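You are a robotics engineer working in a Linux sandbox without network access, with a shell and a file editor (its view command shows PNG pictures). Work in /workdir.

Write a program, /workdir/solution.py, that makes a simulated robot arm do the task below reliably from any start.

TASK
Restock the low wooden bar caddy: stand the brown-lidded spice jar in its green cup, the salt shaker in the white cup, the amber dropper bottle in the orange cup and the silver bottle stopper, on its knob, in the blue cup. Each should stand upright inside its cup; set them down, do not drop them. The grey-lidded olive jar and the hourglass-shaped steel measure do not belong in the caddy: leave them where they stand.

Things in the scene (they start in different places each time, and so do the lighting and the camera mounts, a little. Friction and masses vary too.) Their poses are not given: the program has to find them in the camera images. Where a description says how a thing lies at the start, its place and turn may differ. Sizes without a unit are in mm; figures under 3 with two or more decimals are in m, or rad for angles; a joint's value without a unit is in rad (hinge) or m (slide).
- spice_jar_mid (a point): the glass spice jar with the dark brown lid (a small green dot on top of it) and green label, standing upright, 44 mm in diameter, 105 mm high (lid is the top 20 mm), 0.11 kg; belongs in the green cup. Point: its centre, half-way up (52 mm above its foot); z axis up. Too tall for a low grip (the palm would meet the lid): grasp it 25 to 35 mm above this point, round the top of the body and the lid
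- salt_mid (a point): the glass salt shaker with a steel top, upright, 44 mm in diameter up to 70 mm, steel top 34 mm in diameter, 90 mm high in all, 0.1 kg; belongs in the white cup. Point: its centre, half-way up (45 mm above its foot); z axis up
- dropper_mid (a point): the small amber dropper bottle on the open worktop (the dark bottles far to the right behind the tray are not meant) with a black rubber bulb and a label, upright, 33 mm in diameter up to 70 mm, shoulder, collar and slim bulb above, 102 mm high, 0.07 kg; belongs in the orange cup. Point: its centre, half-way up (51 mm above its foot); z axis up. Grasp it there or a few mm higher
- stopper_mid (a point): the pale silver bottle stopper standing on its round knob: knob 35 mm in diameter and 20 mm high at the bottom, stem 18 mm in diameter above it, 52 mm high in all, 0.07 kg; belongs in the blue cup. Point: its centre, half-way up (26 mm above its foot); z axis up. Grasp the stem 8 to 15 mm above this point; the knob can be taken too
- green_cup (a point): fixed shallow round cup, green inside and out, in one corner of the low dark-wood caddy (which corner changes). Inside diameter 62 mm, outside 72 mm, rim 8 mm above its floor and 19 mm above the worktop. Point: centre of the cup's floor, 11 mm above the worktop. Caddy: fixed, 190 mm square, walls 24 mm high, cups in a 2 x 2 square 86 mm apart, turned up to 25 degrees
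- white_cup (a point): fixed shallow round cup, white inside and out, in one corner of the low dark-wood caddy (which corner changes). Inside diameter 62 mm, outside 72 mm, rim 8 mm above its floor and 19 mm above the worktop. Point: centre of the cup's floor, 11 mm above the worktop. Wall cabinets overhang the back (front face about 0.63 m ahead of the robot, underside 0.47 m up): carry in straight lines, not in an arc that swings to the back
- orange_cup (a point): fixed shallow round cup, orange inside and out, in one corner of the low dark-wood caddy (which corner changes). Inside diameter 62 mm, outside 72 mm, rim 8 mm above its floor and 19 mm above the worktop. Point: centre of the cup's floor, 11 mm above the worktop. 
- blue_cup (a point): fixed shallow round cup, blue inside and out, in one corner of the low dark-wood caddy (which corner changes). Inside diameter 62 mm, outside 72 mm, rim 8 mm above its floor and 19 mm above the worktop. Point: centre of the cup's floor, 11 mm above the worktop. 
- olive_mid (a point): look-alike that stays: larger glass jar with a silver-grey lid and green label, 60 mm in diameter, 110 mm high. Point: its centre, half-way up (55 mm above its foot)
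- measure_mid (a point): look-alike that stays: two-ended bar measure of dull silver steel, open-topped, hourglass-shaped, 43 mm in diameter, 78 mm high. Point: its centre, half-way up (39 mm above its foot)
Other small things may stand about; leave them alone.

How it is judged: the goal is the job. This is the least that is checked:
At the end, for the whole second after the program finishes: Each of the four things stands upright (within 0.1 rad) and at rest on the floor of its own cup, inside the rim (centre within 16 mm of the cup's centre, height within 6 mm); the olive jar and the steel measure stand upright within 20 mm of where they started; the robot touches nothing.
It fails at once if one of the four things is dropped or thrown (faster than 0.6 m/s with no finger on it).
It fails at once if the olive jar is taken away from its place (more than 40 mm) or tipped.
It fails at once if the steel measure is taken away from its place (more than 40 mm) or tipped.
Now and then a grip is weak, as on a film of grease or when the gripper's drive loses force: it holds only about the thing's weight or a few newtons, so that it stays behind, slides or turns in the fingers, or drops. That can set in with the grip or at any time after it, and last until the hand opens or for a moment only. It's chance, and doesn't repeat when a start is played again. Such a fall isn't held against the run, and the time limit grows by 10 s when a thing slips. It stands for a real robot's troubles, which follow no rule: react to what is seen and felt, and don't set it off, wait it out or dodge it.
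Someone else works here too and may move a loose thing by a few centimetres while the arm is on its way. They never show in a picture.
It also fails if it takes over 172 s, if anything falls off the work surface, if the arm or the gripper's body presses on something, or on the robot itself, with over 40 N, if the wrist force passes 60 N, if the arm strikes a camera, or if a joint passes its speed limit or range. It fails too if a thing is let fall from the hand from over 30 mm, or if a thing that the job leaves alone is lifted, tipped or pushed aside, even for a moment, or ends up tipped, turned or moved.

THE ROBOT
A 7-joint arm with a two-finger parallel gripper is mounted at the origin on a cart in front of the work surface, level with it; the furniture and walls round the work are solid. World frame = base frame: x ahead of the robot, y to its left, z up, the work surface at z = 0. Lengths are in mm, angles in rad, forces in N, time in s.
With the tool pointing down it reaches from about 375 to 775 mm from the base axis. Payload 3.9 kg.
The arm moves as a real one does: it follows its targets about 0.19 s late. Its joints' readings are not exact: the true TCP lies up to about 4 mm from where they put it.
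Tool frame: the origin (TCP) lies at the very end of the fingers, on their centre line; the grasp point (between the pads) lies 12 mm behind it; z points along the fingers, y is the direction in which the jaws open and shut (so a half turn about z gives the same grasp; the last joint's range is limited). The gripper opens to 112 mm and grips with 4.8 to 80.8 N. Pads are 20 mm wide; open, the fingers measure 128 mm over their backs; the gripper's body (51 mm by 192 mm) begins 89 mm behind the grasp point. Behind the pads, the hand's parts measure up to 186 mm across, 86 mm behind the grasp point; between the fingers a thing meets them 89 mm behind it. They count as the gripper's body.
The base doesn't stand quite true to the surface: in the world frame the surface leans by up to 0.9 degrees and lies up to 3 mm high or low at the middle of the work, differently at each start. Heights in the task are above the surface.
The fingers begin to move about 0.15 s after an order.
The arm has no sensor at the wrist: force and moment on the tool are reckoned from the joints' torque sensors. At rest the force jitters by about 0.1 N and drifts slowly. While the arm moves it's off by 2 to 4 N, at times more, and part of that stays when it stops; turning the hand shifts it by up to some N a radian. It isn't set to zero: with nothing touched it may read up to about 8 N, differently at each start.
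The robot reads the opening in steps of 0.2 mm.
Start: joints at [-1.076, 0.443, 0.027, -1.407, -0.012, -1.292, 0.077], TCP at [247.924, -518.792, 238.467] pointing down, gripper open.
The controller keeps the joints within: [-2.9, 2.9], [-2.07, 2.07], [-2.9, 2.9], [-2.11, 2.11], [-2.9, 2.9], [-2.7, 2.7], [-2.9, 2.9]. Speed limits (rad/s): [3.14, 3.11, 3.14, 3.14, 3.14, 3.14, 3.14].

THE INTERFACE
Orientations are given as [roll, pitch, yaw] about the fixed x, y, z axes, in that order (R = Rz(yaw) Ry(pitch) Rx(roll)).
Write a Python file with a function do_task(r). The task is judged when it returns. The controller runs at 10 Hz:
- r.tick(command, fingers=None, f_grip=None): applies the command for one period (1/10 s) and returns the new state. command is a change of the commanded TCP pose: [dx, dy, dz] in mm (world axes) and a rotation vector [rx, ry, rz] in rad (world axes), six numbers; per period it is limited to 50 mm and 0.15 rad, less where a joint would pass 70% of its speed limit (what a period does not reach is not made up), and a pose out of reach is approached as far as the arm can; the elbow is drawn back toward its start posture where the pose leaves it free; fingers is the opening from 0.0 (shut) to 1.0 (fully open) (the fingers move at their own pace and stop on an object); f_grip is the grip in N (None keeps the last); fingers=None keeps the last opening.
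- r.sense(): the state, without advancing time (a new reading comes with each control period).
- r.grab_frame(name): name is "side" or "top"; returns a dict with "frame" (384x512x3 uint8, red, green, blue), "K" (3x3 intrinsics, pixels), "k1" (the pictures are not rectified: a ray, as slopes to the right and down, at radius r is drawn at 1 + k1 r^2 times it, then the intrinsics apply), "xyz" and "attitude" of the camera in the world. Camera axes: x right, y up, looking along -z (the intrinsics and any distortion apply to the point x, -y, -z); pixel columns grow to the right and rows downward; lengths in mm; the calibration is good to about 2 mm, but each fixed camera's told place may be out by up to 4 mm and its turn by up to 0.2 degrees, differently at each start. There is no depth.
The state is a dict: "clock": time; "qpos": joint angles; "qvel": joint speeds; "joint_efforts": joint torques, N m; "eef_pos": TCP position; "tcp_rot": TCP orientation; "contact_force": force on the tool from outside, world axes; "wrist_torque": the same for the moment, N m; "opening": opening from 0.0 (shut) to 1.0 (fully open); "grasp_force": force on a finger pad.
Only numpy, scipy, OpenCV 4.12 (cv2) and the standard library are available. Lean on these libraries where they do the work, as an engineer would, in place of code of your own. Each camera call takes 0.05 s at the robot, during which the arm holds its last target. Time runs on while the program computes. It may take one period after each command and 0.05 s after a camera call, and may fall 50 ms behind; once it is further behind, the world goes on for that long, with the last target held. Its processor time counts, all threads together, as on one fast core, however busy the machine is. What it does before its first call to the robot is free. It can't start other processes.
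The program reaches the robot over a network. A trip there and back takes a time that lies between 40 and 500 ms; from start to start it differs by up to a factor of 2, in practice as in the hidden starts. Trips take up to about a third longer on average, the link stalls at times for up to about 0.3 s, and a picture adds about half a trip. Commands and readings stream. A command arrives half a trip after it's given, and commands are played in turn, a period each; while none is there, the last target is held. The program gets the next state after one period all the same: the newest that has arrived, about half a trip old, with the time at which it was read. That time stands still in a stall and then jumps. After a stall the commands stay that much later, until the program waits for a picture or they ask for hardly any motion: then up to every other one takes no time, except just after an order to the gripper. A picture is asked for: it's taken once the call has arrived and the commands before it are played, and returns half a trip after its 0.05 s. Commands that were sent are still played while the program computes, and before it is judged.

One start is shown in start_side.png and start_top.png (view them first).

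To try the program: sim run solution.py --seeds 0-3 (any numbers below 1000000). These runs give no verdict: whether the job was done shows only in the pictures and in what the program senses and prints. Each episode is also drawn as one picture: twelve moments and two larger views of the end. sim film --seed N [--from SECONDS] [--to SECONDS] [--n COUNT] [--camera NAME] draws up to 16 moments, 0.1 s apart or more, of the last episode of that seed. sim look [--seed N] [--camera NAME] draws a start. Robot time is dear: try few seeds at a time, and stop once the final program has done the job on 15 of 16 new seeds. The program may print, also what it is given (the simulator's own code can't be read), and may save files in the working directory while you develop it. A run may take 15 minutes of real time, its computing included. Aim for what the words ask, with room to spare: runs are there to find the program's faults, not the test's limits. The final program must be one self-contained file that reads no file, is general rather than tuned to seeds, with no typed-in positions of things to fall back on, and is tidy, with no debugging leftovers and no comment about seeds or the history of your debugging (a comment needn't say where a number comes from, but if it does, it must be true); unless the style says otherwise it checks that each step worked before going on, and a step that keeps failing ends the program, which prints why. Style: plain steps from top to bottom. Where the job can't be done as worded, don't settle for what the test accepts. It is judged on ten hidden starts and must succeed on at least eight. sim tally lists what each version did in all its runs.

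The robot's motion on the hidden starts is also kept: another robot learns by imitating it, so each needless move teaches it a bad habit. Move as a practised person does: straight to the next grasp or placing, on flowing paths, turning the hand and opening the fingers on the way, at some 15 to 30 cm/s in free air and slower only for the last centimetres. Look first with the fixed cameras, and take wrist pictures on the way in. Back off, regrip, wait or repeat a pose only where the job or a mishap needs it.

View /workdir/start_side.png

View /workdir/start_top.png

```bash
cd /workdir; ls -la; sim --help; sim run --help; sim look --help; sim film --help; python -V; nproc
```

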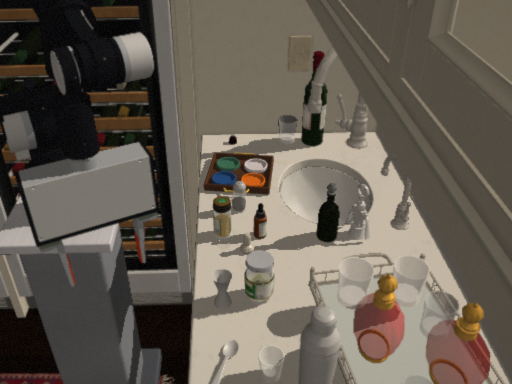

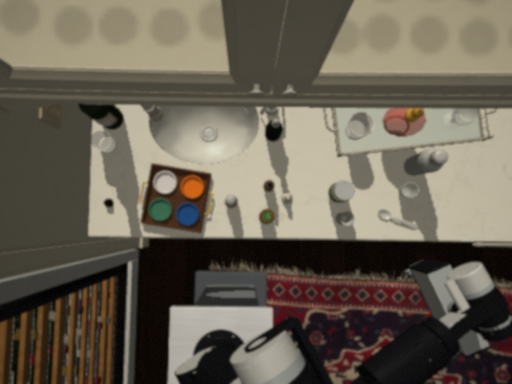

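```text
total 540
drwxr-xr-x  3 agent agent   4096 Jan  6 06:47 .
drwxr-xr-x 23 root  root    4096 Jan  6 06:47 ..
drwxr-xr-x  2 agent agent   4096 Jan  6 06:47 pics
-rw-r--r--  1 agent agent 295544 Jan  1  1970 start_side.png
-rw-r--r--  1 agent agent 241502 Jan  1  1970 start_top.png
usage: sim [-h] {run,look,film,tally} ...

positional arguments:
  {run,look,film,tally}

options:
  -h, --help            show this help message and exit
usage: sim run [-h] [--seeds SEEDS] [--film] program

positional arguments:
  program

options:
  -h, --help     show this help message and exit
  --seeds SEEDS
  --film
usage: sim look [-h] [--seed SEED] [--camera CAMERA]

options:
  -h, --help       show this help message and exit
  --seed SEED
  --camera CAMERA
usage: sim film [-h] [--seed SEED] [--from START] [--to STOP] [--n N]
                [--camera CAMERA]

options:
  -h, --help       show this help message and exit
  --seed SEED
  --from START
  --to STOP
  --n N
  --camera CAMERA
Python 3.13.15
4
```

```bash
cd /workdir; mkdir -p data; cat > probe.py <<'E'
import numpy as np, pickle, time, os
def do_task(r):
    s=r.sense(); print(s)
    d={'s':s}
    for n in ('side','top'):
        d[n]=[r.grab_frame(n) for i in range(2)]
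        print({k:v for k,v in d[n][0].items() if k!='frame'})
    print(r.sense()['clock'])
    pickle.dump(d,open('data/p%d.pkl'%time.time_ns(),'wb'))
E
time sim run probe.py --seeds 0-3; ls data pics; sim look --seed 5; sim tally
```

```text
seed 0: ran (2.57 s)
  peaks (forces smoothed over 0.04 s; joint_speed as a share of its limit): {'wrist_N': 0.05, 'joint_speed': 0.0}
  printed:
    {'clock': 0.0, 'qpos': array([-1.0761135 ,  0.44350824,  0.02752221, -1.40802042, -0.01209885,
           -1.29165175,  0.07703562]), 'qvel': array([-0.0033091 , -0.0016257 , -0.00253493, -0.00070918,  0.00193787,
            0.00559075,  0.00079297]), 'joint_efforts': array([ -1.5619751 , -42.10764909,  -2.7988977 ,  14.13485826,
            -1.42585292,   0.17083004,   0.07642549]), 'eef_pos': array([ 247.82764191, -518.43211822,  237.84038633]), 'tcp_rot': array([-3.14151943e+00,  1.43074192e-03, -1.12493798e+00]), 'contact_force': array([ 1.84273916,  1.50369579, -2.38868166]), 'wrist_torque': array([ 0.23599953, -0.20284172,  0.05364622]), 'grasp_force': 0.0, 'opening': 1.0000089206066012}
    {'K': array([[513.47391832,   0.        , 253.48079071],
           [  0.        , 513.47391832, 195.53783322],
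           [  0.        ,   0.        ,   1.        ]]), 'k1': -0.06201105311765821, 'xyz': array([  429.14604573, -1172.06144119,   805.93367087]), 'attitude': array([ 0.976269  ,  0.01920585, -0.07645396])}
    {'K': array([[434.87729736,   0.        , 249.21286668],
           [  0.        , 434.87729736, 194.8634158 ],
           [  0.        ,   0.        ,   1.        ]]), 'k1': 0.05501867855255443, 'xyz': array([ 440.36254099,  -74.72334258, 1384.24804133]), 'attitude': array([ 0.05712384,  0.00665908, -1.56668704])}
    1.1583
seed 1: ran (2.41 s)
  peaks (forces smoothed over 0.04 s; joint_speed as a share of its limit): {'wrist_N': 0.02, 'joint_speed': 0.0}
  printed:
    {'clock': 0.0, 'qpos': array([-1.07610865,  0.44353393,  0.02747794, -1.40804247, -0.01209839,
           -1.29158995,  0.07699033]), 'qvel': array([-0.00277562, -0.00019969,  0.00339511,  0.00291858,  0.00186257,
            0.00229342,  0.0014305 ]), 'joint_efforts': array([  1.29019713, -33.45015926,  -0.73971508,  12.68914962,
            -0.42890753,  -0.32128407,  -0.04310297]), 'eef_pos': array([ 247.81289855, -518.44752553,  237.8193855 ]), 'tcp_rot': array([-3.14153602e+00,  1.41588098e-03, -1.12492773e+00]), 'contact_force': array([-0.3391367 , -2.88661806, -0.65515998]), 'wrist_torque': array([-0.01714357,  0.00887724, -0.05957757]), 'grasp_force': 0.0, 'opening': 1.0000089206066012}
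    {'K': array([[513.47391832,   0.        , 253.48079071],
           [  0.        , 513.47391832, 195.53783322],
           [  0.        ,   0.        ,   1.        ]]), 'k1': -0.06201105311765821, 'xyz': array([  456.85372629, -1159.40756221,   836.703212  ]), 'attitude': array([ 0.93546021,  0.02126648, -0.0554096 ])}
    {'K': array([[434.87729736,   0.        , 249.21286668],
           [  0.        , 434.87729736, 194.8634158 ],
           [  0.        ,   0.        ,   1.        ]]), 'k1': 0.05501867855255443, 'xyz': array([ 459.37864424,  -73.47953929, 1379.10455545]), 'attitude': array([ 0.02031846, -0.00832253, -1.59008479])}
    1.025
seed 2: ran (2.29 s)
  peaks (forces smoothed over 0.04 s; joint_speed as a share of its limit): {'wrist_N': 0.02, 'joint_speed': 0.0}
  printed:
    {'clock': 0.0, 'qpos': array([-1.07605565,  0.44353282,  0.02750757, -1.40802237, -0.01211606,
           -1.29157299,  0.07700587]), 'qvel': array([ 0.00204518,  0.00119953,  0.00189212, -0.00259416,  0.00191349,
            0.0006399 ,  0.00024958]), 'joint_efforts': array([-2.27658794e-01, -3.39328104e+01, -1.71587753e+00,  1.39381116e+01,
           -1.01650434e+00, -5.35156623e-03, -1.38759470e-02]), 'eef_pos': array([ 247.85809041, -518.44573791,  237.82693332]), 'tcp_rot': array([-3.14153743e+00,  1.37713641e-03, -1.12485885e+00]), 'contact_force': array([-0.15599773,  0.09472619, -2.43661118]), 'wrist_torque': array([ 0.0581548 , -0.17820617, -0.01312926]), 'grasp_force': 0.0, 'opening': 1.0000089206066012}
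    {'K': array([[513.47391832,   0.        , 253.48079071],
           [  0.        , 513.47391832, 195.53783322],
           [  0.        ,   0.        ,   1.        ]]), 'k1': -0.06201105311765821, 'xyz': array([  448.81385499, -1174.95408528,   817.91892305]), 'attitude': array([ 0.98516786,  0.01268337, -0.06773004])}
    {'K': array([[434.87729736,   0.        , 249.21286668],
           [  0.        , 434.87729736, 194.8634158 ],
           [  0.        ,   0.        ,   1.        ]]), 'k1': 0.05501867855255443, 'xyz': array([ 423.06371133,  -95.80027352, 1404.30915711]), 'attitude': array([ 0.05624425,  0.01440758, -1.59989534])}
    0.9333
seed 3: ran (2.88 s)
  peaks (forces smoothed over 0.04 s; joint_speed as a share of its limit): {'wrist_N': 0.02, 'joint_speed': 0.0}
  printed:
    {'clock': 0.0, 'qpos': array([-1.07607081,  0.44353642,  0.0274934 , -1.40802299, -0.01205771,
           -1.29159602,  0.07701307]), 'qvel': array([ 2.41235327e-04,  1.47807724e-03, -5.92001471e-04, -1.63053696e-03,
           -1.90951402e-04, -2.81392252e-03,  2.07466625e-05]), 'joint_efforts': array([ -1.36133425, -31.72414084,  -2.34947105,  12.21489249,
            -0.92117597,  -0.03225336,   0.07786546]), 'eef_pos': array([ 247.85537923, -518.43404332,  237.82269083]), 'tcp_rot': array([-3.14148961e+00,  1.40833504e-03, -1.12491009e+00]), 'contact_force': array([1.15153792, 0.95812376, 1.98801099]), 'wrist_torque': array([-0.02069627, -0.0945022 ,  0.05011721]), 'grasp_force': 0.0, 'opening': 1.0000089206066012}
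    {'K': array([[513.47391832,   0.        , 253.48079071],
           [  0.        , 513.47391832, 195.53783322],
           [  0.        ,   0.        ,   1.        ]]), 'k1': -0.06201105311765821, 'xyz': array([  416.35940306, -1173.27855829,   818.04208906]), 'attitude': array([ 0.96479319, -0.03758523, -0.05961043])}
    {'K': array([[434.87729736,   0.        , 249.21286668],
           [  0.        , 434.87729736, 194.8634158 ],
           [  0.        ,   0.        ,   1.        ]]), 'k1': 0.05501867855255443, 'xyz': array([ 421.4251998 ,  -87.77184615, 1397.04949171]), 'attitude': array([ 0.05532275,  0.00860097, -1.5833011 ])}
    1.4667
4 run
data:
p1799218087140191361.pkl
p1799218087430970254.pkl
p1799218087579720336.pkl
p1799218088072266580.pkl

pics:
picture: /workdir/pics/look_1.png
version 1, probe.py: 4 runs, on seeds 0-3; peak wrist force 0 N, highest fall 0 mm, largest shift of a thing to be left alone 0 mm
The program as it stands hasn't run.

real	0m7.605s
user	0m0.016s
sys	0m0.010s
```

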